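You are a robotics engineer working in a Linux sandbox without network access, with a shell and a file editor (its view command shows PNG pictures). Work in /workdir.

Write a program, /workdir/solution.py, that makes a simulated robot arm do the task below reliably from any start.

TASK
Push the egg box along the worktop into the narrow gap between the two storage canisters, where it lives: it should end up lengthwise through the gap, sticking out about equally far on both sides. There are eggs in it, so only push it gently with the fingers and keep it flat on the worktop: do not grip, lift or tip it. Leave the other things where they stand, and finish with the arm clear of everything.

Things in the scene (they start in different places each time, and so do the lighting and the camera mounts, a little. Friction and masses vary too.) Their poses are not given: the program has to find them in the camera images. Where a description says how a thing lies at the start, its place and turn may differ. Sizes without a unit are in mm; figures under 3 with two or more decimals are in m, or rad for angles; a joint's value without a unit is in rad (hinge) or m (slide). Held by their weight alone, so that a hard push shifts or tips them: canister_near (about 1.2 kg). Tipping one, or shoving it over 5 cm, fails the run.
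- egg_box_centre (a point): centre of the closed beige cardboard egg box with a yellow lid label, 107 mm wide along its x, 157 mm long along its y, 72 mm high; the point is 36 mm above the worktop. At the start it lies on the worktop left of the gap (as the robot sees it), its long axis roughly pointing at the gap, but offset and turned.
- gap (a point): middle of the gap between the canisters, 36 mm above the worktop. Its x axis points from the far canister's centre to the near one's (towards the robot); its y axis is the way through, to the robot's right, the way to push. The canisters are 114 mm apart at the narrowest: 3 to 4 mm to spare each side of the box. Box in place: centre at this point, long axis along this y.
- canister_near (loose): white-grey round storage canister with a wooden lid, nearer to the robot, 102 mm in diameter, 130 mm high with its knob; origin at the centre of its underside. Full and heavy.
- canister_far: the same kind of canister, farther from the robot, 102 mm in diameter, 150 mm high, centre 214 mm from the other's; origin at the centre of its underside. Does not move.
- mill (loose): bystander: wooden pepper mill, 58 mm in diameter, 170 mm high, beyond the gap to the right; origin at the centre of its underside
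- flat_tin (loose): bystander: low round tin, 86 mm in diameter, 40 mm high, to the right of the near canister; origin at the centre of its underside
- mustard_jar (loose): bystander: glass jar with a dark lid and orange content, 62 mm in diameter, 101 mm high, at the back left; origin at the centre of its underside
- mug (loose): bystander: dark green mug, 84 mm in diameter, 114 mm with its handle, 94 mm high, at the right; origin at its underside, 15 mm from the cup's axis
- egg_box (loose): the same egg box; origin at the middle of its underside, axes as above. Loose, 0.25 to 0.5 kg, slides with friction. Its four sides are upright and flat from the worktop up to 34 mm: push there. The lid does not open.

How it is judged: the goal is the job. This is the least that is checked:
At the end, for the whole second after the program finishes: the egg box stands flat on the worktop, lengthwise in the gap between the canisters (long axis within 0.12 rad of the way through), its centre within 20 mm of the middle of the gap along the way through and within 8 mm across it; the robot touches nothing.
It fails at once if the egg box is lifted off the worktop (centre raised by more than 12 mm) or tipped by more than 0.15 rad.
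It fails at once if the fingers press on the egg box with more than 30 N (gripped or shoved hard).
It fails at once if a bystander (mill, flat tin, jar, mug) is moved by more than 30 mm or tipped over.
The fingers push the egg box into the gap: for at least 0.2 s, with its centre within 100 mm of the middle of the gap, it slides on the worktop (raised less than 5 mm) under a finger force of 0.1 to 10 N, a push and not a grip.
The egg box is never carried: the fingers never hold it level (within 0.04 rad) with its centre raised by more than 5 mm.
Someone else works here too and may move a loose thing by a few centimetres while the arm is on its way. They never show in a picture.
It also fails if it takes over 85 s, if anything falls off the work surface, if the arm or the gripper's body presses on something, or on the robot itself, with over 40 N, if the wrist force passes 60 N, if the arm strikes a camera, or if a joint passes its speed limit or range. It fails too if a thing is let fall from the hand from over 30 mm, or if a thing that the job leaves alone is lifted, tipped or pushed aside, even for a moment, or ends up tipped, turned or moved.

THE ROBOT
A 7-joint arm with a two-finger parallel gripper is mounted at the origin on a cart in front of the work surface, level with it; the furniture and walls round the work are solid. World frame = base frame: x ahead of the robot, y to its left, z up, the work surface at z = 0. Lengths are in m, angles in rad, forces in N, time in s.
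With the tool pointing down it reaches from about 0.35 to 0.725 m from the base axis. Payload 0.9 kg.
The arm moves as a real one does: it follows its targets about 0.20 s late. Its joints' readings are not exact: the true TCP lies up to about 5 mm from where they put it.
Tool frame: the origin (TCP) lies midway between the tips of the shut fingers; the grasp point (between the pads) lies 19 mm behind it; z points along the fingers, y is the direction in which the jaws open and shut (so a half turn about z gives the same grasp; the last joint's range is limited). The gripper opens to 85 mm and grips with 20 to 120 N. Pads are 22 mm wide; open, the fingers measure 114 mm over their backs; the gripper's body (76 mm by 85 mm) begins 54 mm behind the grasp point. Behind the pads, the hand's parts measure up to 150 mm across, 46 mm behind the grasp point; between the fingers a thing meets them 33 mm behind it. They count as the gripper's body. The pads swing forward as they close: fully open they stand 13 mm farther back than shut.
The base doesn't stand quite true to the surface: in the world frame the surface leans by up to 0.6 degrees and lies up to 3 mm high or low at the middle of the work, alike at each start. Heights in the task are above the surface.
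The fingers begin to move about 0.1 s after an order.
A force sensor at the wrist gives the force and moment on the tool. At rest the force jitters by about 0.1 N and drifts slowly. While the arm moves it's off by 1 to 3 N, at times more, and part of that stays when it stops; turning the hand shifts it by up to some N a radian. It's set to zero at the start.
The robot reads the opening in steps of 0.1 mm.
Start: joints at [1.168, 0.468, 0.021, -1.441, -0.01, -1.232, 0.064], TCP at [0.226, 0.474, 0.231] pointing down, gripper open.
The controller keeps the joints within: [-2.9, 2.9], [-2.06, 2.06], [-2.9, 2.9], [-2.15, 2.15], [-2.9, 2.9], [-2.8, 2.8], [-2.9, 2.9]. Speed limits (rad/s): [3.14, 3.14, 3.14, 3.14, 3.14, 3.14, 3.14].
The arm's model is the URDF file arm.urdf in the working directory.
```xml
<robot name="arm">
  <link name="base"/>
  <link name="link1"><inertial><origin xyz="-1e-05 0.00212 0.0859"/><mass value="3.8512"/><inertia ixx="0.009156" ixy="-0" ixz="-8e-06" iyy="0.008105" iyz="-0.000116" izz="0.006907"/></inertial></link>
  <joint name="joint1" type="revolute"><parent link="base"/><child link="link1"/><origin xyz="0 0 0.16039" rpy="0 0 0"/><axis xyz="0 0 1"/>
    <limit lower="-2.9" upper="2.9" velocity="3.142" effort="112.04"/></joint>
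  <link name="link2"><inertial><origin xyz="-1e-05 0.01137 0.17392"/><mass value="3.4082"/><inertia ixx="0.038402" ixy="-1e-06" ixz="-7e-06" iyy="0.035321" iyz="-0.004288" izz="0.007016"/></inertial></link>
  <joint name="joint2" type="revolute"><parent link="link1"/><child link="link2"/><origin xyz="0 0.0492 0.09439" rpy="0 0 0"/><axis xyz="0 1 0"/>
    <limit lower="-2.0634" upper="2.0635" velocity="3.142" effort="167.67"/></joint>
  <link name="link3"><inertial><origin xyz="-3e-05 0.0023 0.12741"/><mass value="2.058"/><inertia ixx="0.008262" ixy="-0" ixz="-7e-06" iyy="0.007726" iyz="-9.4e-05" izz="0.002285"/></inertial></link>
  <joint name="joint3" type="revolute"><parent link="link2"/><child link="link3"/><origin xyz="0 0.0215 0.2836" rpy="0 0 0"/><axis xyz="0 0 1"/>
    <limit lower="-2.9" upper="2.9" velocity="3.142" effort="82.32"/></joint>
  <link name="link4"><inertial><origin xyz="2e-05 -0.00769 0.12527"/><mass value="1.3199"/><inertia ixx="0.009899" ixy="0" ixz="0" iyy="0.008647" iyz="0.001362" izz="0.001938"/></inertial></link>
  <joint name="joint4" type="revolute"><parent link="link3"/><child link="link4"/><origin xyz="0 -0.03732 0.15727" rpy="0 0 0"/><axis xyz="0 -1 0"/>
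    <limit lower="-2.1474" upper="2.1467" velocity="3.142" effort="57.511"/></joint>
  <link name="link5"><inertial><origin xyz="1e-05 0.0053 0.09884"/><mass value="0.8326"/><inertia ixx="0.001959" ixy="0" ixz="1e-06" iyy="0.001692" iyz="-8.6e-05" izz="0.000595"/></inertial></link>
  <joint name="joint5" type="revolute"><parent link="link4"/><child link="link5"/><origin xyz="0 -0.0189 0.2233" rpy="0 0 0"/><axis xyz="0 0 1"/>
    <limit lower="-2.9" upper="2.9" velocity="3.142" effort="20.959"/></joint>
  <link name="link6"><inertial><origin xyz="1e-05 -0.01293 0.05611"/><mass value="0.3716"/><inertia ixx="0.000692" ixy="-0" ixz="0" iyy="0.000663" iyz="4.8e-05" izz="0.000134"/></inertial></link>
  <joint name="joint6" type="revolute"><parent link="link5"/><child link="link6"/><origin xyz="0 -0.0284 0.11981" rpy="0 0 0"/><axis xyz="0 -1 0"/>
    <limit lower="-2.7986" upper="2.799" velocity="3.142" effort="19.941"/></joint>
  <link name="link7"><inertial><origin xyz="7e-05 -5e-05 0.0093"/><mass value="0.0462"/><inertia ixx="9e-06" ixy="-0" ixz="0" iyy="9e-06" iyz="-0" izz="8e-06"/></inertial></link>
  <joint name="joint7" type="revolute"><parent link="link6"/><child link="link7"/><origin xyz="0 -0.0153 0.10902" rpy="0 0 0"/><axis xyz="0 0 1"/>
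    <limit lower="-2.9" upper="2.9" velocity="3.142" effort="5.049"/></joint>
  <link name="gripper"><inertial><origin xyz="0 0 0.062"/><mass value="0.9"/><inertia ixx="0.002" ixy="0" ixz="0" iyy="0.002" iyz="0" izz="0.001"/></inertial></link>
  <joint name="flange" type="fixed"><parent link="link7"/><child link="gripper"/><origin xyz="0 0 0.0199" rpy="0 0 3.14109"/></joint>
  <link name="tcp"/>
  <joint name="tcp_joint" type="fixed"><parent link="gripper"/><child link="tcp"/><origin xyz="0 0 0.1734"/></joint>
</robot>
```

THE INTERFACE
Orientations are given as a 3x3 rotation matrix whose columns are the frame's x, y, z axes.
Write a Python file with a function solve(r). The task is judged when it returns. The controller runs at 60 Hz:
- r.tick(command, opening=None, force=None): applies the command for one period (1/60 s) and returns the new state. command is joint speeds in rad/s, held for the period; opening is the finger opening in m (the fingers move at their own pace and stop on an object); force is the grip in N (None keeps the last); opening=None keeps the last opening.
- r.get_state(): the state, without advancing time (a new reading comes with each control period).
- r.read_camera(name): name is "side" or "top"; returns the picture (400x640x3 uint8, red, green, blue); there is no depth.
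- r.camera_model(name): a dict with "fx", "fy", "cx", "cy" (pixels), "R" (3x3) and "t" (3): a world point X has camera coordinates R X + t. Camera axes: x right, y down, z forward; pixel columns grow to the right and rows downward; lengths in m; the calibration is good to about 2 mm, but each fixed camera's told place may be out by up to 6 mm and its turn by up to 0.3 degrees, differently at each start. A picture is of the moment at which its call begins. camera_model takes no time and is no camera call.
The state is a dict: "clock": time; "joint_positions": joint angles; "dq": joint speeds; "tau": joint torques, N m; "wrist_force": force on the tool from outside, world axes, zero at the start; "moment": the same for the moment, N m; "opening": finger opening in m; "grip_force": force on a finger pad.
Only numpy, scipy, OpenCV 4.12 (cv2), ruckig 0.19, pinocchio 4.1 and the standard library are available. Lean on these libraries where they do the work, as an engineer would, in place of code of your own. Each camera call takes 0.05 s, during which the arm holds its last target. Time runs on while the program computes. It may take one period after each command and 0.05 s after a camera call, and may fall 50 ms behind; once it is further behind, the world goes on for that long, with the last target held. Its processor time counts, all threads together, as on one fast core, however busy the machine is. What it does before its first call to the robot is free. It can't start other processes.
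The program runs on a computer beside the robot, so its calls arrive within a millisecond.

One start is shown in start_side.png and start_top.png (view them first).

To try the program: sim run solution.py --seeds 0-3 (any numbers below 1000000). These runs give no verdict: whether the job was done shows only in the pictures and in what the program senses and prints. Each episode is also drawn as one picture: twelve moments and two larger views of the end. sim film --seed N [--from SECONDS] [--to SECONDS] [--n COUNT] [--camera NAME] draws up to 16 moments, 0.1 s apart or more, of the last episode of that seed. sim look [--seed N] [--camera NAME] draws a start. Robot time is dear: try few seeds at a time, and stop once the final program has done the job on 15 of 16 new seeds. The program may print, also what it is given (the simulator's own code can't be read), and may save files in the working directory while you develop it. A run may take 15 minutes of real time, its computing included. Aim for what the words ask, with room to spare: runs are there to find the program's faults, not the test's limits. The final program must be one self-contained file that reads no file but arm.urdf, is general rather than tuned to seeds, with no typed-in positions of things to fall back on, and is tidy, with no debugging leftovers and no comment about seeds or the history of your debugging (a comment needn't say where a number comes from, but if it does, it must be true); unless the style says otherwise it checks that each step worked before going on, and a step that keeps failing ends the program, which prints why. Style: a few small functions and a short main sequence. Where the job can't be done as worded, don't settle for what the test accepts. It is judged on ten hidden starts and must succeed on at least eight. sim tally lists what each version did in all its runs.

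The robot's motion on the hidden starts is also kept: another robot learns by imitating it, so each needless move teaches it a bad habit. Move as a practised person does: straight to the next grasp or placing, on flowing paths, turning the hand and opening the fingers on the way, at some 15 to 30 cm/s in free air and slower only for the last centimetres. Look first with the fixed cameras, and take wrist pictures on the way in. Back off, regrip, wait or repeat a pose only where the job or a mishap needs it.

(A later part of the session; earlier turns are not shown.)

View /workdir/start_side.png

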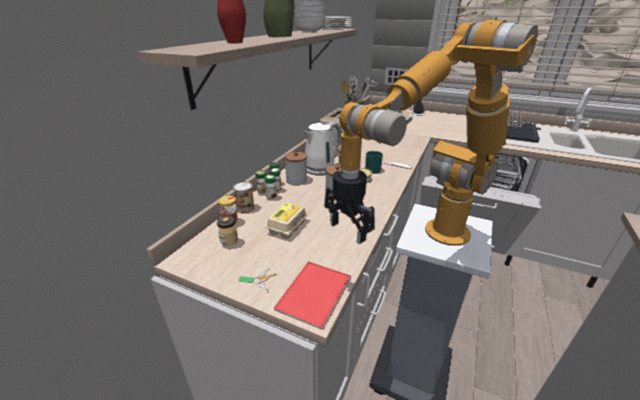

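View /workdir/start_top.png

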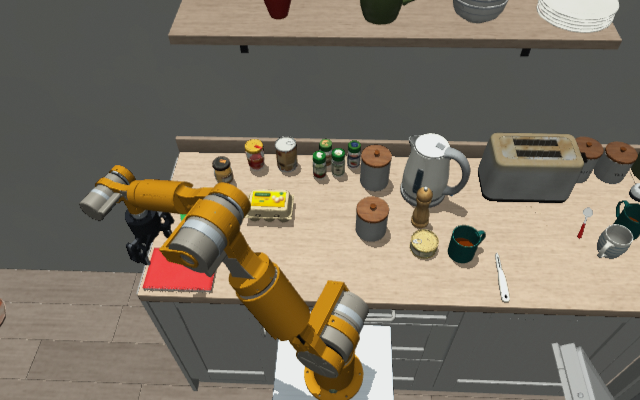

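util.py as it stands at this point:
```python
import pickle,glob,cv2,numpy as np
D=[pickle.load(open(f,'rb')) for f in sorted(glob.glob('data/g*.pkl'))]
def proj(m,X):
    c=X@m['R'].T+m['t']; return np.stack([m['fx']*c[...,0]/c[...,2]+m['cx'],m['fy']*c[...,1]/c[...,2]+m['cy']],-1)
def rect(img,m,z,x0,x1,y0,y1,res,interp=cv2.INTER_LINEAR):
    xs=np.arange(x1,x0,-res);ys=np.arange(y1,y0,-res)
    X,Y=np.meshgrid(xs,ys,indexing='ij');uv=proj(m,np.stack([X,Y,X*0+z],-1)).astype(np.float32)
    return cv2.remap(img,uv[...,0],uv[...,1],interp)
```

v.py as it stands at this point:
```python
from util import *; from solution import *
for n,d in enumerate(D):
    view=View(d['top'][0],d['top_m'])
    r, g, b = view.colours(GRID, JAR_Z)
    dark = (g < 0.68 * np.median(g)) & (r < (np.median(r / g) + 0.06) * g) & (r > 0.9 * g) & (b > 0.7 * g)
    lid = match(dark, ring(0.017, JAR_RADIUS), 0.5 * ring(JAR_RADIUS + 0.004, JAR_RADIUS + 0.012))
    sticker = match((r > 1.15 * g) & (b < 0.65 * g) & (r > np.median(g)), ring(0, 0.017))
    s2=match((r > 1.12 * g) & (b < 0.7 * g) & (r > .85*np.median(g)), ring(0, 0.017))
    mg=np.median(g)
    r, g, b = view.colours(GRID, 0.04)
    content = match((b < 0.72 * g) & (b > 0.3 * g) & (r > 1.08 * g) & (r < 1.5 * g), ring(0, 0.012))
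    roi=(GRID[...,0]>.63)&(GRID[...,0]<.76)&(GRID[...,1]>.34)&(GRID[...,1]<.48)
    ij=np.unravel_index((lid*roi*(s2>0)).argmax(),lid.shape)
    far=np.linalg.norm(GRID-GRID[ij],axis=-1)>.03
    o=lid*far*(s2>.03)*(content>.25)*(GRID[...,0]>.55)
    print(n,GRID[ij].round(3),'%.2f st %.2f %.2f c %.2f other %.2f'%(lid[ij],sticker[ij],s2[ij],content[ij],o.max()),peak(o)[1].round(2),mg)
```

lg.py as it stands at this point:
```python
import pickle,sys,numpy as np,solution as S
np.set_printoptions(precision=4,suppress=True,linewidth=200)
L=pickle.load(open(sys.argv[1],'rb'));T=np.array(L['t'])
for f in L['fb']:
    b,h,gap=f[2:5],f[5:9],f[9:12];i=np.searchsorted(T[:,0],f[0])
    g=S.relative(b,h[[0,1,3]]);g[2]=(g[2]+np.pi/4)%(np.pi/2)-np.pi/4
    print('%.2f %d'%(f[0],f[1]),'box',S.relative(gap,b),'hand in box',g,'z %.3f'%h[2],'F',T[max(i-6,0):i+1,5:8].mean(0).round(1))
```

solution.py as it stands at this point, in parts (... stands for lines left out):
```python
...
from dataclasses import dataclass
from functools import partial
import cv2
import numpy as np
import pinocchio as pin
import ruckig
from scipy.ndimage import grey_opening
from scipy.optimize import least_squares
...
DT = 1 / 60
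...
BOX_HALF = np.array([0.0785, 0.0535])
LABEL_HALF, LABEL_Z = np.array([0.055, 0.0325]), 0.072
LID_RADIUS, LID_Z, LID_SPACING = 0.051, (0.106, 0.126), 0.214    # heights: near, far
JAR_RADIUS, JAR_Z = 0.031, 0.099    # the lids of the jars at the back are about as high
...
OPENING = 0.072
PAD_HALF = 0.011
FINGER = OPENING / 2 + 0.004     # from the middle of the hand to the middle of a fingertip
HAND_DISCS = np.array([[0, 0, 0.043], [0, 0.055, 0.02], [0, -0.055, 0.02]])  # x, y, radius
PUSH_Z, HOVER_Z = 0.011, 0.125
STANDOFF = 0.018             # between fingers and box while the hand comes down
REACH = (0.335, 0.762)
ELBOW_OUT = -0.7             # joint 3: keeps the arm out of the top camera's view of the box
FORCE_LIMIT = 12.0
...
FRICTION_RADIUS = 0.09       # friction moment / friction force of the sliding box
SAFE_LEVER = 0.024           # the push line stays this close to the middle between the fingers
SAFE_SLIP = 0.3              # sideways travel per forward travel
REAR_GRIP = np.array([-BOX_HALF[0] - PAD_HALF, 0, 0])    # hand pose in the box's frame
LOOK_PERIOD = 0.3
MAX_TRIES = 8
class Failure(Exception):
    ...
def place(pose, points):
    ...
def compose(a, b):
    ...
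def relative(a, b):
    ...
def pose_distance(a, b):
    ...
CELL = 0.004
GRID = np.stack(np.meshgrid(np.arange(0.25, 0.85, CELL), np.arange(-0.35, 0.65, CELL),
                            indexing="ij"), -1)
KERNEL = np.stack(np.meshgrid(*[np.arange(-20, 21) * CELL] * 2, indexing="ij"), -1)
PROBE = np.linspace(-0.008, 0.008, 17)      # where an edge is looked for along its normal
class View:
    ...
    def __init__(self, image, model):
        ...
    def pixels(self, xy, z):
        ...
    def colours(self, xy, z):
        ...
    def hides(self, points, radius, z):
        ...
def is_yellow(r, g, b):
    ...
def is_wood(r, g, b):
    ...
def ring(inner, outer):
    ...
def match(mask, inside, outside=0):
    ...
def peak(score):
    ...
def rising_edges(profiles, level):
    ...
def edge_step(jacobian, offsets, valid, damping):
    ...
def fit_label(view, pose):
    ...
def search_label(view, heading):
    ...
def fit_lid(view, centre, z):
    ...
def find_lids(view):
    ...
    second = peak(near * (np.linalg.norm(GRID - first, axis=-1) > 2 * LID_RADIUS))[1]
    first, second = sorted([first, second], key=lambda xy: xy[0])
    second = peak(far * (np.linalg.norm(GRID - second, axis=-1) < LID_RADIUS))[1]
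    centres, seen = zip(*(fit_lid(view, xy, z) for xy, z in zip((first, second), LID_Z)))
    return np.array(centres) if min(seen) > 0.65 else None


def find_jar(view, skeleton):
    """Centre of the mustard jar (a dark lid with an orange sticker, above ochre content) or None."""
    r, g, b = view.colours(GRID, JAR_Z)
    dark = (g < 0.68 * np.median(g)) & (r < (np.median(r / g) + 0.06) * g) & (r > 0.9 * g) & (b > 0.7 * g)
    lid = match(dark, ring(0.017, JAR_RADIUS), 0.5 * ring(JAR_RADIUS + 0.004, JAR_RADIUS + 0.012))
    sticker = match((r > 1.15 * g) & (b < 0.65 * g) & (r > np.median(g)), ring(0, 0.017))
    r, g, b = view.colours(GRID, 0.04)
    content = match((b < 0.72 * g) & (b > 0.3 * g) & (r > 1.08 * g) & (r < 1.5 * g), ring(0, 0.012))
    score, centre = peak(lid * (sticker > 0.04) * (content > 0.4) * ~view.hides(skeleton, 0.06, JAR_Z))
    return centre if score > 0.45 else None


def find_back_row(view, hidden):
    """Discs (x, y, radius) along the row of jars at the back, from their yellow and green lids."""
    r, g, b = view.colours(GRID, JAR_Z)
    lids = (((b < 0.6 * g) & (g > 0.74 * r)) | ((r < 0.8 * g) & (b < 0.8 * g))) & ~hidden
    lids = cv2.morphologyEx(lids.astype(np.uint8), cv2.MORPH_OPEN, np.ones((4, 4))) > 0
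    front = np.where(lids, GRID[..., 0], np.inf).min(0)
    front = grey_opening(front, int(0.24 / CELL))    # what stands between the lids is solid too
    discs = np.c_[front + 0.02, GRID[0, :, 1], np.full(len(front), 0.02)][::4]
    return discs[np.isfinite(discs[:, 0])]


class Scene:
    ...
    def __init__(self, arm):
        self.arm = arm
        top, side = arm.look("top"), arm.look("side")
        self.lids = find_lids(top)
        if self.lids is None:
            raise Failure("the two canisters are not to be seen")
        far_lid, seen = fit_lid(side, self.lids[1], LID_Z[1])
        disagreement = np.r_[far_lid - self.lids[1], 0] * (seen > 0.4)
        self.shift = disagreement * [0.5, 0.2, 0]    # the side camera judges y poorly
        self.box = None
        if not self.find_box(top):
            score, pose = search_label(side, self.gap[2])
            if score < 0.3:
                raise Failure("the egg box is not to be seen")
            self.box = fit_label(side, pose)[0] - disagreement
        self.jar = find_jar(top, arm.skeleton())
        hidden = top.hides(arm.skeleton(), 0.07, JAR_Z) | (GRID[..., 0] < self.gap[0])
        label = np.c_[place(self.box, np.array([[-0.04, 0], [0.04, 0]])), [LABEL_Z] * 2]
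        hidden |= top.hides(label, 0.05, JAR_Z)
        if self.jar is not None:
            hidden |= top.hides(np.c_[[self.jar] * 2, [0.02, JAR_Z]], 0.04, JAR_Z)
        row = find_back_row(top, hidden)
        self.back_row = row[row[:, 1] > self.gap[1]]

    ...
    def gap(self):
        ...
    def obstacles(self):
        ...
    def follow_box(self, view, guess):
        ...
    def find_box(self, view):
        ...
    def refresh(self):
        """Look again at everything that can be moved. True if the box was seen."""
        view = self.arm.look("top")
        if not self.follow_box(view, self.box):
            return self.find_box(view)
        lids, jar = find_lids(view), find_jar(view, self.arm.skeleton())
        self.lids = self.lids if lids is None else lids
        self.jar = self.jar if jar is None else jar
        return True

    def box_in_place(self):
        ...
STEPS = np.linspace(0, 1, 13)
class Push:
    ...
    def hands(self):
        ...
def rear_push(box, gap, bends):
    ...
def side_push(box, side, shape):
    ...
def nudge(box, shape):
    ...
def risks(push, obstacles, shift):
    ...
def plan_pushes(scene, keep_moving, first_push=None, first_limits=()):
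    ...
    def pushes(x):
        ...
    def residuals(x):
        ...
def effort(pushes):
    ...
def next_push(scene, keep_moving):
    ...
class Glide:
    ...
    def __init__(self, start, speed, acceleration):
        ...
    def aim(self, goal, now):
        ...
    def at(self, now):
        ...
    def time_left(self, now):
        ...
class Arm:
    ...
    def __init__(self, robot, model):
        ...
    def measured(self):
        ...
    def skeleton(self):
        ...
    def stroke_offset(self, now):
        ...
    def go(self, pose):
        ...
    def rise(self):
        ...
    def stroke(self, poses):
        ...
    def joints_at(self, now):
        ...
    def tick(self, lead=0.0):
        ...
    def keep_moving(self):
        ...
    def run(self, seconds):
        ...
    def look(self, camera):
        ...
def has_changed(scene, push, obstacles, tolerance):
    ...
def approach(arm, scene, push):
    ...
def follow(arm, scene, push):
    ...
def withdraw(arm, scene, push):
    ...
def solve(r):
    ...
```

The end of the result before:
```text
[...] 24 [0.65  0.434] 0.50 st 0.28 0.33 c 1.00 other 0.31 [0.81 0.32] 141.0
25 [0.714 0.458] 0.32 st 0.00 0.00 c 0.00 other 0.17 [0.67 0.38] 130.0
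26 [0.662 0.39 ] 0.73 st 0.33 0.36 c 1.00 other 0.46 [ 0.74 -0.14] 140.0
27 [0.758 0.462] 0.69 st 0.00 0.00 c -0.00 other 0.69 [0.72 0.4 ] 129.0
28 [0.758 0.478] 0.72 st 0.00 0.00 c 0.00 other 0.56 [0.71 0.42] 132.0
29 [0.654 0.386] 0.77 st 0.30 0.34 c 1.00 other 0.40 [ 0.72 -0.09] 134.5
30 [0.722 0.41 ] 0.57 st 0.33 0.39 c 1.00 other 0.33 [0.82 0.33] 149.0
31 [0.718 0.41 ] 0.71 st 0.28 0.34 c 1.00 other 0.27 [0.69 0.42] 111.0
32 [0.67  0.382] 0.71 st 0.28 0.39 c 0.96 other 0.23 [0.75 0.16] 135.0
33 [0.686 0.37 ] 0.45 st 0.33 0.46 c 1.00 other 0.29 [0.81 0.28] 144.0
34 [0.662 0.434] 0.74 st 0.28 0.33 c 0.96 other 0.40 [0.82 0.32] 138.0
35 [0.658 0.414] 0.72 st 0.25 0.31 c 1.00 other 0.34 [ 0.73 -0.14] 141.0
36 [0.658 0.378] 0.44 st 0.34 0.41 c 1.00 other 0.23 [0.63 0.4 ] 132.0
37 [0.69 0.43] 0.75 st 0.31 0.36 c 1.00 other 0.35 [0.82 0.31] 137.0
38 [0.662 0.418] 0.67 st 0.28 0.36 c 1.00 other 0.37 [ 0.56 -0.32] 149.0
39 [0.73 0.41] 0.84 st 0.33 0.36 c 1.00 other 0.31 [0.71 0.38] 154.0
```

```bash
cd /workdir; python - <<'E'
s=open('solution.py').read()
i=s.index("def find_jar");j=s.index("def find_back_row")
s=s[:i]+'''def find_jar(view, skeleton):
    """Centre of the mustard jar (a dark lid with an orange sticker, above ochre content) or None."""
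    r, g, b = view.colours(GRID, JAR_Z)
    lid, around = ring(0.018, JAR_RADIUS), ring(JAR_RADIUS + 0.002, JAR_RADIUS + 0.011)
    contrast = match(np.log(r), around) - match(np.log(r), lid)
    grey = match((r > 0.9 * g) & (r < 1.3 * g) & (b > 0.7 * g), lid) > 0.55
    sticker = match((r > 1.12 * g) & (b < 0.7 * g) & (r > 0.85 * np.median(g)), ring(0, 0.017)) > 0.15
    r, g, b = view.colours(GRID, 0.04)
    content = match((b < 0.72 * g) & (b > 0.3 * g) & (r > 1.08 * g) & (r < 1.5 * g), ring(0, 0.012)) > 0.7
    score, centre = peak(contrast * (grey & sticker & content & ~view.hides(skeleton, 0.06, JAR_Z)))
    return centre if score > 0.25 else None


'''+s[j:]
open('solution.py','w').write(s)
E
cat > v.py <<'E'
from util import *; import solution as S,time
sk=S.pickle=None
import pickle
L=pickle.load(open('logs/0.4539.pkl','rb'));sk=L['img'][0][5]
pk=S.peak
def peak(sc):
    a=pk(sc); b=pk(sc*(np.linalg.norm(S.GRID-a[1],axis=-1)>.03)); print('%.2f'%a[0],a[1].round(3),'2nd %.2f'%b[0],b[1].round(2)); return a
S.peak=peak
for d in D: S.find_jar(S.View(d['top'][0],d['top_m']),sk)
for f in('logs/0.4539.pkl','logs/0.4263.pkl'):
  print(f)
  for im in pickle.load(open(f,'rb'))['img']:
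    if im[1]=='top': S.find_jar(S.View(im[2],im[3]),im[5])
E
python v.py | paste - - -
```

```text
0.71 [0.73 0.43] 2nd 0.05 [ 0.43 -0.25]	0.96 [0.642 0.462] 2nd 0.04 [0.59 0.25]	0.91 [0.69  0.406] 2nd 0.16 [ 0.76 -0.17]
0.65 [0.73  0.402] 2nd 0.12 [ 0.69 -0.08]	0.50 [0.71  0.382] 2nd 0.21 [0.68 0.38]	0.78 [0.702 0.374] 2nd 0.07 [0.67 0.38]
0.78 [0.682 0.394] 2nd 0.16 [ 0.49 -0.31]	0.95 [0.674 0.39 ] 2nd 0.02 [ 0.47 -0.01]	1.02 [0.682 0.366] 2nd 0.20 [ 0.76 -0.18]
1.03 [0.67  0.378] 2nd 0.11 [0.63 0.39]	0.76 [0.654 0.382] 2nd 0.15 [0.63 0.39]	1.06 [0.666 0.394] 2nd 0.11 [0.63 0.39]
0.81 [0.69  0.382] 2nd 0.11 [0.72 0.21]	0.90 [0.674 0.382] 2nd 0.17 [ 0.75 -0.15]	0.80 [0.682 0.358] 2nd 0.16 [0.65 0.34]
0.31 [0.738 0.442] 2nd 0.13 [0.71 0.44]	0.78 [0.67 0.41] 2nd 0.06 [0.71 0.21]	0.90 [0.686 0.406] 2nd 0.02 [ 0.52 -0.28]
0.68 [0.726 0.41 ] 2nd 0.10 [0.69 0.41]	0.77 [0.654 0.418] 2nd 0.05 [0.29 0.44]	0.65 [0.662 0.382] 2nd 0.15 [ 0.43 -0.29]
0.63 [0.71  0.438] 2nd 0.16 [0.68 0.43]	0.74 [0.706 0.406] 2nd 0.15 [0.67 0.41]	0.88 [0.706 0.374] 2nd 0.15 [ 0.35 -0.19]
0.78 [0.642 0.43 ] 2nd 0.15 [ 0.75 -0.13]	0.68 [0.67  0.386] 2nd 0.18 [0.64 0.38]	0.91 [0.658 0.39 ] 2nd 0.07 [ 0.73 -0.14]
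0.82 [0.71  0.398] 2nd 0.16 [ 0.76 -0.13]	0.85 [0.694 0.414] 2nd 0.20 [0.66 0.41]	1.00 [0.646 0.386] 2nd 0.19 [0.61 0.38]
0.78 [0.71 0.41] 2nd 0.13 [ 0.76 -0.11]	0.53 [0.71 0.41] 2nd 0.18 [ 0.68 -0.05]	0.88 [0.666 0.378] 2nd 0.03 [ 0.53 -0.31]
0.67 [0.678 0.374] 2nd 0.07 [0.42 0.21]	1.01 [0.658 0.43 ] 2nd 0.04 [ 0.7  -0.03]	0.67 [0.65  0.414] 2nd 0.22 [0.61 0.4 ]
0.83 [0.654 0.382] 2nd 0.06 [0.43 0.2 ]	1.04 [0.682 0.426] 2nd 0.10 [ 0.37 -0.24]	0.82 [0.654 0.418] 2nd 0.12 [ 0.76 -0.12]
0.67 [0.718 0.406] 2nd 0.11 [0.69 0.39]	logs/0.4539.pkl	0.71 [0.73 0.43] 2nd 0.05 [ 0.43 -0.25]
0.71 [0.73 0.43] 2nd 0.05 [ 0.43 -0.25]	0.71 [0.73 0.43] 2nd 0.05 [ 0.43 -0.25]	0.71 [0.73 0.43] 2nd 0.05 [ 0.43 -0.25]
0.05 [ 0.43 -0.25] 2nd 0.02 [ 0.47 -0.05]	0.05 [ 0.43 -0.25] 2nd 0.02 [ 0.47 -0.06]	0.05 [ 0.43 -0.25] 2nd 0.04 [0.73 0.2 ]
0.05 [ 0.43 -0.25] 2nd 0.04 [0.73 0.19]	0.05 [ 0.43 -0.25] 2nd 0.05 [0.73 0.19]	0.05 [ 0.43 -0.25] 2nd 0.04 [0.73 0.19]
0.05 [ 0.43 -0.25] 2nd 0.04 [0.73 0.2 ]	0.05 [ 0.43 -0.25] 2nd 0.04 [0.73 0.2 ]	0.05 [ 0.43 -0.25] 2nd 0.04 [0.73 0.2 ]
0.05 [ 0.43 -0.25] 2nd 0.04 [0.73 0.19]	0.05 [ 0.43 -0.25] 2nd 0.04 [0.73 0.19]	0.06 [0.746 0.446] 2nd 0.05 [ 0.43 -0.25]
0.22 [0.738 0.434] 2nd 0.05 [ 0.43 -0.25]	0.29 [0.738 0.43 ] 2nd 0.05 [ 0.43 -0.25]	0.07 [0.738 0.442] 2nd 0.05 [ 0.43 -0.25]
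0.10 [ 0.478 -0.058] 2nd 0.07 [0.74 0.44]	0.06 [0.742 0.442] 2nd 0.06 [ 0.48 -0.07]	0.05 [ 0.43 -0.25] 2nd 0.05 [0.75 0.44]
0.07 [0.738 0.442] 2nd 0.05 [ 0.43 -0.25]	0.07 [0.738 0.442] 2nd 0.05 [ 0.43 -0.25]	0.13 [0.738 0.438] 2nd 0.05 [ 0.43 -0.25]
0.13 [0.738 0.438] 2nd 0.07 [ 0.49 -0.15]	0.14 [0.726 0.442] 2nd 0.05 [ 0.43 -0.25]	0.05 [ 0.43 -0.25] 2nd 0.02 [ 0.49 -0.15]
0.05 [ 0.43 -0.25] 2nd 0.02 [ 0.49 -0.15]	logs/0.4263.pkl	0.95 [0.642 0.462] 2nd 0.05 [0.59 0.25]
0.95 [0.642 0.462] 2nd 0.05 [0.59 0.25]	0.95 [0.642 0.462] 2nd 0.05 [0.59 0.25]	0.96 [0.642 0.462] 2nd 0.03 [ 0.35 -0.17]
0.27 [0.542 0.374] 2nd 0.05 [0.59 0.25]	0.14 [0.722 0.166] 2nd 0.05 [0.59 0.25]	0.08 [0.726 0.17 ] 2nd 0.05 [0.59 0.25]
0.14 [0.722 0.166] 2nd 0.05 [0.59 0.25]	0.19 [0.65  0.478] 2nd 0.16 [0.72 0.16]	0.19 [0.65  0.474] 2nd 0.11 [0.73 0.16]
0.94 [0.642 0.466] 2nd 0.14 [0.72 0.17]	1.17 [0.642 0.462] 2nd 0.14 [0.72 0.17]	1.19 [0.642 0.462] 2nd 0.14 [0.72 0.17]
1.20 [0.642 0.462] 2nd 0.08 [0.73 0.17]	1.17 [0.642 0.462] 2nd 0.14 [0.72 0.17]	0.21 [0.642 0.478] 2nd 0.16 [0.72 0.16]
0.14 [0.73 0.15] 2nd 0.03 [0.73 0.21]	0.14 [0.73 0.15] 2nd 0.03 [0.73 0.21]	0.14 [0.734 0.15 ] 2nd 0.03 [0.73 0.21]
0.14 [0.722 0.166] 2nd 0.03 [0.73 0.21]	0.14 [0.734 0.15 ] 2nd 0.03 [0.73 0.21]	0.13 [0.73  0.154] 2nd 0.05 [0.49 0.24]
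0.11 [0.734 0.154] 2nd 0.05 [0.49 0.24]	0.14 [0.73 0.15] 2nd 0.05 [0.49 0.24]	0.14 [0.73 0.15] 2nd 0.05 [0.49 0.24]
0.14 [0.722 0.166] 2nd 0.05 [0.49 0.24]	0.14 [0.722 0.166] 2nd 0.05 [0.49 0.24]	0.05 [0.49  0.242] 2nd 0.04 [0.73 0.21]
0.05 [0.49  0.242] 2nd 0.03 [ 0.35 -0.17]	0.05 [0.49  0.242] 2nd 0.03 [ 0.35 -0.17]	0.05 [0.49  0.242] 2nd 0.04 [0.73 0.21]
0.05 [0.49  0.242] 2nd 0.03 [0.73 0.21]	0.05 [0.49  0.242] 2nd 0.03 [0.73 0.21]	0.05 [0.49  0.242] 2nd 0.03 [0.73 0.21]
0.15 [0.722 0.162] 2nd 0.05 [0.49 0.24]	0.13 [0.726 0.162] 2nd 0.03 [0.73 0.21]	0.14 [0.73 0.15] 2nd 0.05 [0.49 0.19]
0.14 [0.722 0.166] 2nd 0.04 [0.49 0.16]	0.14 [0.722 0.166] 2nd 0.05 [0.5  0.15]	0.14 [0.734 0.15 ] 2nd 0.03 [0.73 0.21]
0.14 [0.734 0.15 ] 2nd 0.03 [0.73 0.21]	0.14 [0.722 0.166] 2nd 0.03 [0.73 0.21]	0.14 [0.734 0.15 ] 2nd 0.03 [0.73 0.21]
0.14 [0.734 0.15 ] 2nd 0.03 [ 0.35 -0.17]	0.14 [0.73 0.15] 2nd 0.03 [0.73 0.21]	0.14 [0.73 0.15] 2nd 0.04 [0.45 0.18]
```

```bash
cd /workdir; python - <<'E'
s=open('solution.py').read()
def rep(a,b):
    global s
    assert a in s,a
    s=s.replace(a,b)
rep("def find_jar(view, skeleton)","def find_jar(view, skeleton, least_contrast)")
rep("score > 0.25 else","score > least_contrast else")
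rep("find_jar(top, arm.skeleton())","find_jar(top, arm.skeleton(), 0.2)")
rep("find_jar(view, self.arm.skeleton())","find_jar(view, self.arm.skeleton(), 0.5)")
open('solution.py','w').write(s)
E
cat solution.py dbg_tail.py > dbg.py; sim run dbg.py --seeds 2-7
```

```text
seed 2: ran (14.42 s)
  peaks (forces smoothed over 0.04 s; joint_speed as a share of its limit): {'wrist_N': 1.23, 'joint_speed': 0.32}; upsets: ['egg_box was moved 19 mm at 2.1 s']
  printed:
    plan 0.08-0.40 box [-0.3295  0.066  -0.2248] grip [-0.0895 -0.04    0.    ] end [-0.2966  0.0585 -0.2248] jar [0.73  0.402] sh [-0.0036  0.0043]
     approach broke at 2.18 z 0.127 [ 0.0165 -0.0091  0.001 ] [-0.  0. -0. -0.  0.  0.]
    plan 2.25-2.57 box [-0.3217  0.0828 -0.2178] grip [-0.0895 -0.04    0.    ] end [-0.2734  0.0721 -0.2178] jar [0.73  0.402] sh [-0.0036  0.0043]
     follow None 3.60-5.33 [-0.2754  0.0723 -0.2192]
    plan 5.52-5.65 box [-0.2744  0.0722 -0.2258] grip [-0.0895  0.      0.    ] end [0. 0. 0.] jar [0.73  0.402] sh [-0.0036  0.0043]
     follow None 6.17-11.50 [-0.0011 -0.0002  0.0039]
    The egg box is in the gap.
    final [-0.0005 -0.0001  0.0085] lids moved [-0.0002  0.0004  0.     -0.    ]
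    logs/0.4433.pkl
seed 3: ran (17.0 s)
  peaks (forces smoothed over 0.04 s; joint_speed as a share of its limit): {'wrist_N': 2.15, 'joint_speed': 0.43}; upsets: ['egg_box was moved 25 mm at 1.5 s']
  printed:
    plan 0.08-0.45 box [-0.2647 -0.1267 -0.3377] grip [ 0.0211 -0.0645  1.5708] end [-0.243   0.0002 -0.0012] jar [0.69  0.406] sh [0.0012 0.0001]
     approach broke at 1.75 z 0.127 [-0.0127  0.0215 -0.0041] [-0.  0.  0. -0.  0.  0.]
    plan 1.82-2.20 box [-0.2867 -0.1387 -0.3412] grip [ 0.0195 -0.0645  1.5708] end [-0.2628  0.     -0.0002] jar [0.69  0.406] sh [0.0012 0.0001]
     follow None 3.33-6.53 [-0.263  -0.0005 -0.0024]
    plan 6.72-6.78 box [-0.263  -0.0005 -0.0024] grip [-0.0895  0.      0.    ] end [0. 0. 0.] jar [0.69  0.406] sh [0.0012 0.0001]
     follow None 9.30-14.08 [-0.0018  0.0007  0.0101]
    The egg box is in the gap.
    final [-0.0008  0.0005  0.0089] lids moved [ 0.0001 -0.0001  0.0001  0.0001]
    logs/0.4460.pkl
seed 4: ran (11.7 s)
  peaks (forces smoothed over 0.04 s; joint_speed as a share of its limit): {'wrist_N': 1.82, 'joint_speed': 0.44}
  printed:
    plan 0.08-0.25 box [-0.3275 -0.0952 -0.0071] grip [-0.0895  0.      0.    ] end [0. 0. 0.] jar [0.702 0.374] sh [0.004  0.0039]
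     follow None 2.30-8.78 [-0.0017  0.0001  0.0056]
    The egg box is in the gap.
    final [-0.0006  0.0001  0.0057] lids moved [ 0.      0.0001 -0.      0.0001]
    logs/0.4477.pkl
seed 5: ran (14.43 s)
  peaks (forces smoothed over 0.04 s; joint_speed as a share of its limit): {'wrist_N': 1.59, 'joint_speed': 0.48}
  printed:
    plan 0.08-0.42 box [-0.2041 -0.0354 -0.4738] grip [ 0.021  -0.0645  1.5708] end [-0.1885  0.0185 -0.3094] jar [0.71  0.382] sh [0.0015 0.0026]
     follow None 2.90-4.80 [-0.1888  0.018  -0.3123]
    plan 4.98-5.13 box [-0.1888  0.018  -0.3123] grip [-0.0895  0.      0.    ] end [0. 0. 0.] jar [0.71  0.382] sh [0.0015 0.0026]
     approach broke at 6.17 z 0.128 [-0.0048  0.0026 -0.    ] [ 0. -0.  0. -0.  0.  0.]
    plan 6.23-6.38 box [-0.1919  0.0112 -0.2926] grip [-0.0895  0.      0.    ] end [0. 0. 0.] jar [0.71  0.382] sh [0.0015 0.0026]
     follow None 7.57-11.52 [-0.0014 -0.      0.0054]
    The egg box is in the gap.
    final [-0.0004 -0.0001  0.0103] lids moved [-0.      0.0001 -0.     -0.0001]
    logs/0.4499.pkl
seed 6: ran (12.3 s, 0.05 s of it while the program computed)
  peaks (forces smoothed over 0.04 s; joint_speed as a share of its limit): {'wrist_N': 2.16, 'joint_speed': 0.36}
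  printed:
    plan 0.08-0.28 box [-0.3275 -0.0767 -0.0854] grip [-0.0895  0.      0.    ] end [0. 0. 0.] jar [0.682 0.394] sh [-0.0018  0.001 ]
     approach broke at 0.60 z 0.230 [-0.0037  0.0056  0.028 ] [ 0.  0. -0.  0.  0.  0.]
    plan 0.67-0.85 box [-0.3331 -0.0805 -0.0569] grip [-0.0895  0.      0.    ] end [0. 0. 0.] jar [0.682 0.394] sh [-0.0018  0.001 ]
     follow None 2.88-9.38 [-0.0014 -0.0001  0.0027]
    The egg box is in the gap.
    final [-0.0005 -0.      0.0047] lids moved [-0.     -0.     -0.0001  0.    ]
    logs/0.4327.pkl
seed 7: ran (14.53 s)
  peaks (forces smoothed over 0.04 s; joint_speed as a share of its limit): {'wrist_N': 1.28, 'joint_speed': 0.46}
  printed:
    plan 0.08-0.48 box [-0.2041 -0.0624  0.1545] grip [-0.0154 -0.0645  1.5708] end [-0.2115 -0.0022  0.0263] jar [0.674 0.39 ] sh [-0.0024  0.0011]
     follow None 2.83-4.78 [-0.2117 -0.0027  0.0292]
    plan 4.97-5.03 box [-0.2117 -0.0027  0.0292] grip [-0.0895  0.      0.    ] end [0. 0. 0.] jar [0.674 0.39 ] sh [-0.0024  0.0011]
     follow None 7.57-11.62 [-0.0014  0.0003  0.007 ]
    The egg box is in the gap.
    final [-0.0007  0.0002  0.0046] lids moved [ 0.0001 -0.     -0.0001  0.    ]
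    logs/0.4414.pkl
seed 2 drawn, picture: /workdir/pics/film_49_2.png
seed 3 drawn, picture: /workdir/pics/film_49_3.png
seed 4 drawn, picture: /workdir/pics/film_49_4.png
seed 5 drawn, picture: /workdir/pics/film_49_5.png
seed 6 drawn, picture: /workdir/pics/film_49_6.png
seed 7 drawn, picture: /workdir/pics/film_49_7.png
6 run
```

```bash
cd /workdir; cat > cal_tail.py <<'E'

np.set_printoptions(precision=4,suppress=True,linewidth=200)
def solve(r):
    arm=Arm(r,pin.buildModelFromUrdf("arm.urdf")); scene=Scene(arm)
    while True:
        push=next_push(scene,arm.keep_moving)
        if approach(arm,scene,push): break
    push.boxes=push.boxes[:13]; follow(arm,scene,push); arm.run(.4)
    gap=scene.gap
    def move(d,z=None,show=True):
        if z is not None: arm.height.aim([z],arm.now)
        a=np.array([0,0,gap[2]]); p=arm.stroke(np.array([a,compose(a,np.array(d))])); arm.run(max(p.time_left(arm.now),.5)+.25)
        v=arm.look('top'); scene.follow_box(v,compose(scene.box,np.array(d)*[1,0,0]))
        g=relative(scene.box,arm.measured()[[0,1,3]])
        if show: print(z,relative(gap,scene.box),'perp',[round(1e3*relative(scene.box,np.r_[l,0])[1],1) for l in scene.lids],'hand',g[:2],arm.state['wrist_force'].round(1))
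    move([.004,0,0],PUSH_Z)
    move([-.006,0,0],0.001,False); move([.012,0,0],0.001)
    move([-.006,0,0],0.018,False); move([.012,0,0],0.018)
    move([-.006,0,0],PUSH_Z,False); move([.012,0,0],PUSH_Z)
    for _ in range(4): move([.012,.0025,0])
    for _ in range(7): move([.012,-.003,0])
    print(find_lids(arm.look('top'))-scene.lids)
E
cat solution.py cal_tail.py > cal.py; sim run cal.py --seeds 0,4 ; for f in 0.4433 0.4499; do python lg.py logs/$f.pkl | grep 'z 0.0[01]'; echo; done
```

```text
seed 0: stopped at 25.90 s: the program stopped with an error, or used up its computing time (25.9 s)
  peaks (forces smoothed over 0.04 s; joint_speed as a share of its limit): {'wrist_N': 3.51, 'joint_speed': 0.49}
  printed:
    Traceback (most recent call last):
      File "/workdir/cal.py", line 633, in solve
        print(find_lids(arm.look('top'))-scene.lids)
              ~~~~~~~~~~~~~~~~~~~~~~~~~~^~~~~~~~~~~
    TypeError: unsupported operand type(s) for -: 'NoneType' and 'float'
    0.011 [-0.0865  0.0005  0.0068] perp [np.float64(-107.8), np.float64(105.7)] hand [-0.095  -0.0018] [-0.2  1.2  1. ]
    0.001 [-0.0802 -0.0007  0.0059] perp [np.float64(-106.5), np.float64(107.0)] hand [-0.095  -0.0014] [-0.8  0.2 -0.3]
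    0.018 [-0.0746 -0.0009  0.0101] perp [np.float64(-106.6), np.float64(106.8)] hand [-0.0948 -0.0005] [-0.6  1.2  1.3]
    0.011 [-0.0685 -0.0018 -0.0016] perp [np.float64(-104.8), np.float64(108.6)] hand [-0.0948 -0.001 ] [-0.7  1.  -0.5]
    None [-0.0566  0.     -0.0085] perp [np.float64(-106.3), np.float64(107.2)] hand [-0.0947 -0.0009] [-1.1  0.9 -0.7]
    None [-0.0448  0.0024 -0.0099] perp [np.float64(-108.6), np.float64(104.8)] hand [-0.0947 -0.0006] [-0.8  0.9 -0.6]
    None [-0.033   0.0045 -0.0127] perp [np.float64(-110.8), np.float64(102.6)] hand [-0.0946 -0.0005] [-0.5  1.5  1.5]
    None [-0.0199  0.0049 -0.0294] perp [np.float64(-111.0), np.float64(102.3)] hand [-0.0953 -0.0003] [-1.2  1.3 -0.6]
    None [-0.0087  0.0035  0.0029] perp [np.float64(-110.2), np.float64(103.2)] hand [-0.0942  0.0012] [-0.9  0.6 -0.4]
    None [0.0031 0.0002 0.0028] perp [np.float64(-107.0), np.float64(106.5)] hand [-0.0942  0.0016] [-0.8  1.  -0.4]
    None [ 0.0148 -0.0035  0.0179] perp [np.float64(-102.9), np.float64(110.5)] hand [-0.0939  0.0038] [-0.7  1.1 -0.6]
    None [ 0.027  -0.0036  0.0327] perp [np.float64(-102.2), np.float64(111.1)] hand [-0.0941  0.0024] [0.4 1.3 0.6]
    None [ 0.0381 -0.0034  0.0194] perp [np.float64(-102.6), np.float64(110.8)] hand [-0.0937 -0.0021] [ 0.9  3.2 -0.3]
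    None [ 0.0506 -0.0067  0.0237] perp [np.float64(-98.8), np.float64(114.6)] hand [-0.0936 -0.0016] [ 0.5  3.3 -0.7]
    None [ 0.0625 -0.0094  0.0184] perp [np.float64(-96.2), np.float64(117.2)] hand [-0.0936 -0.0022] [ 1.   3.2 -0.1]
seed 4: ran (28.37 s, 0.05 s of it while the program computed)
  peaks (forces smoothed over 0.04 s; joint_speed as a share of its limit): {'wrist_N': 3.83, 'joint_speed': 0.44}
  printed:
    0.011 [-0.0863  0.0001  0.0022] perp [np.float64(-106.0), np.float64(105.3)] hand [-0.0955  0.0097] [1.2 0.9 0.9]
    0.001 [-0.0799 -0.0012 -0.0038] perp [np.float64(-104.1), np.float64(107.2)] hand [-0.0956  0.0099] [ 0.3  0.5 -0.7]
    0.018 [-0.0746 -0.0015 -0.0018] perp [np.float64(-104.0), np.float64(107.3)] hand [-0.0952  0.0107] [1.  0.9 1.1]
    0.011 [-0.0681 -0.0023 -0.0002] perp [np.float64(-103.4), np.float64(107.9)] hand [-0.0955  0.0112] [ 0.3  0.  -0.3]
    None [-0.0565 -0.001  -0.0092] perp [np.float64(-104.2), np.float64(107.1)] hand [-0.0951  0.0114] [ 0.1  0.4 -0.6]
    None [-0.0448  0.0018 -0.0184] perp [np.float64(-106.6), np.float64(104.7)] hand [-0.0952  0.0111] [ 0.5  0.3 -0.4]
    None [-0.033   0.0035 -0.0218] perp [np.float64(-108.5), np.float64(102.8)] hand [-0.0951  0.0112] [0.6 1.1 1.5]
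    None [-0.0204  0.0046 -0.0297] perp [np.float64(-109.6), np.float64(101.7)] hand [-0.0956  0.0117] [-0.3  1.   0.1]
    None [-0.009   0.0025 -0.0048] perp [np.float64(-108.1), np.float64(103.2)] hand [-0.0944  0.0132] [ 0.2  0.1 -0.1]
    None [ 0.0027 -0.0009  0.0022] perp [np.float64(-104.7), np.float64(106.6)] hand [-0.0942  0.0144] [ 0.4  0.4 -0.6]
    None [ 0.0142 -0.0035  0.0107] perp [np.float64(-102.0), np.float64(109.3)] hand [-0.0938  0.015 ] [ 1.4  0.8 -0.1]
    None [ 0.0274 -0.0025  0.0536] perp [np.float64(-101.5), np.float64(109.5)] hand [-0.0943  0.0148] [ 1.5  0.9 -0.1]
    None [ 0.0382 -0.003   0.0493] perp [np.float64(-100.7), np.float64(110.4)] hand [-0.0938  0.012 ] [ 1.9  2.9 -0.2]
    None [ 0.0506 -0.006   0.0518] perp [np.float64(-96.9), np.float64(114.1)] hand [-0.0937  0.0121] [ 1.9  2.8 -0.7]
    None [ 0.0625 -0.0089  0.0487] perp [np.float64(-93.6), np.float64(117.5)] hand [-0.0937  0.0118] [1.7 3.1 0.1]
    [[-0.0082 -0.0251]
     [-0.0074 -0.0128]]
seed 0 drawn, picture: /workdir/pics/film_51_0.png
seed 4 drawn, picture: /workdir/pics/film_51_4.png
2 run
4.57 1 box [-0.3159  0.0818 -0.2158] hand in box [-0.0891 -0.0447 -0.0012] z 0.011 F [ 0.1  1.1 -0.3]
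4.90 1 box [-0.2925  0.0761 -0.2148] hand in box [-0.0893 -0.0442 -0.0027] z 0.011 F [ 0.6  0.9 -0.8]
5.23 1 box [-0.2773  0.0728 -0.2145] hand in box [-0.0894 -0.0439 -0.0036] z 0.012 F [ 0.1  0.5 -1. ]
5.33 1 box [-0.2754  0.0723 -0.2192] hand in box [-0.0894 -0.0442  0.001 ] z 0.012 F [ 0.2  0.7 -1. ]
5.52 1 box [-0.2744  0.0722 -0.2258] hand in box [-0.0891 -0.0449  0.0076] z 0.012 F [ 0.1  0.8 -0.5]
5.98 1 box [-0.2741  0.0721 -0.2149] hand in box [-0.1056 -0.0413 -0.0021] z 0.012 F [-0.5  0.  -0.1]
6.07 1 box [-0.2742  0.0722 -0.2228] hand in box [-0.1069 -0.0361  0.0043] z 0.012 F [-0.8  0.1  0.1]
6.17 1 box [-0.2743  0.0717 -0.2046] hand in box [-0.1095 -0.024  -0.0153] z 0.012 F [-0.6  0.2  0.2]
7.13 1 box [-0.2672  0.0702 -0.2408] hand in box [-0.0893 -0.0026 -0.0074] z 0.012 F [ 0.4  0.9 -0.6]
7.47 1 box [-0.246   0.0628 -0.2714] hand in box [-0.0892 -0.002  -0.0087] z 0.012 F [ 0.4  0.6 -0.8]
7.80 1 box [-0.2231  0.0547 -0.2836] hand in box [-0.0893 -0.0011 -0.0138] z 0.012 F [ 0.1  0.8 -1.1]
8.12 1 box [-0.2012  0.0467 -0.2908] hand in box [-0.0894 -0.0015 -0.0073] z 0.012 F [ 0.4  0.9 -0.2]
8.43 1 box [-0.1795  0.0383 -0.2723] hand in box [-0.0896 -0.0012 -0.0101] z 0.012 F [ 0.6  0.6 -0.8]
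8.75 1 box [-0.1613  0.0289 -0.2407] hand in box [-0.0898 -0.0012 -0.0072] z 0.012 F [ 0.9  0.6 -1.1]
9.07 1 box [-0.1428  0.0199 -0.2013] hand in box [-0.0901 -0.0013 -0.0006] z 0.012 F [ 0.2  0.6 -0.8]
9.38 1 box [-0.1244  0.0123 -0.141 ] hand in box [-0.0904 -0.001  -0.003 ] z 0.012 F [ 0.6  0.7 -0.6]
9.70 1 box [-0.1071  0.0052 -0.0709] hand in box [-0.0907 -0.0006 -0.004 ] z 0.012 F [ 0.8  0.4 -0.8]
10.02 1 box [-0.0909 -0.0006 -0.0026] hand in box [-0.0909  0.     -0.0058] z 0.012 F [-0.1  0.9 -0.6]
10.33 1 box [-0.0671 -0.0005 -0.0044] hand in box [-0.0908 -0.0002  0.0002] z 0.012 F [ 0.3  0.5 -0.9]
10.65 1 box [-0.0449 -0.0005 -0.0027] hand in box [-0.0907  0.0004 -0.0011] z 0.011 F [ 0.3  1.  -1.1]
10.97 1 box [-0.0229 -0.0008 -0.0055] hand in box [-0.0907  0.0008  0.0024] z 0.011 F [ 0.   0.8 -0.5]
11.28 1 box [-0.0061 -0.0005  0.0106] hand in box [-0.0907  0.0024 -0.013 ] z 0.011 F [-0.   0.9 -0.6]
11.50 1 box [-0.0011 -0.0002  0.0039] hand in box [-0.0908  0.0018 -0.0068] z 0.011 F [ 0.1  0.8 -0.7]
11.67 1 box [-0.0003 -0.0003  0.0098] hand in box [-0.0909  0.0025 -0.0135] z 0.011 F [ 0.   0.8 -0.9]

3.87 0 box [-0.2012 -0.0264 -0.4456] hand in box [ 0.018  -0.0644  0.    ] z 0.011 F [ 0.3 -0.8  0.2]
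4.20 0 box [-0.1946 -0.0056 -0.3837] hand in box [ 0.018  -0.0642  0.    ] z 0.011 F [ 0.1 -0.3 -0.8]
4.53 0 box [-0.1901  0.0118 -0.3313] hand in box [ 0.018 -0.064  0.   ] z 0.011 F [ 0.4 -0.1 -0.8]
4.80 0 box [-0.1888  0.018  -0.3123] hand in box [ 0.018 -0.064  0.   ] z 0.011 F [ 0.3 -0.4 -0.9]
4.98 0 box [-0.1888  0.018  -0.3123] hand in box [ 0.0181 -0.0632  0.0028] z 0.012 F [ 0.2 -0.4 -0.9]
8.80 1 box [-0.1642  0.0035 -0.1698] hand in box [-0.0977 -0.0007 -0.009 ] z 0.011 F [ 1.1  0.7 -0.8]
9.12 1 box [-0.1496 -0.0012 -0.1011] hand in box [-0.0967 -0.0003 -0.0045] z 0.011 F [-0.3  0.8 -0.7]
9.43 1 box [-0.1301 -0.0013 -0.0591] hand in box [-0.0962  0.0004 -0.0066] z 0.011 F [-0.1  1.2 -0.9]
9.75 1 box [-0.1086  0.0006 -0.0413] hand in box [-0.0958  0.0005 -0.0022] z 0.012 F [ 0.2  0.7 -0.6]
10.07 1 box [-0.0868  0.0008 -0.0152] hand in box [-0.0954  0.001  -0.0025] z 0.012 F [-0.2  0.7 -0.6]
10.38 1 box [-0.0654 -0.0001 -0.002 ] hand in box [-0.0948  0.0013 -0.0012] z 0.012 F [-0.4  0.7 -1.1]
10.70 1 box [-0.0429 -0.0007 -0.0179] hand in box [-0.0946  0.0005  0.0155] z 0.012 F [-0.3  1.  -1.1]
11.02 1 box [-0.0209 -0.0007 -0.021 ] hand in box [-0.0942  0.0007  0.0213] z 0.012 F [-0.3  0.8 -0.7]
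11.33 1 box [-0.0055 -0.0001  0.0025] hand in box [-0.0937  0.0029  0.0009] z 0.012 F [-0.2  0.8 -1.1]
11.52 1 box [-0.0014 -0.      0.0054] hand in box [-0.0939  0.0032 -0.0012] z 0.012 F [-0.4  0.7 -0.8]
11.68 1 box [-0.0005 -0.      0.0099] hand in box [-0.0936  0.0036 -0.0063] z 0.012 F [ 0.   0.8 -0.8]
```

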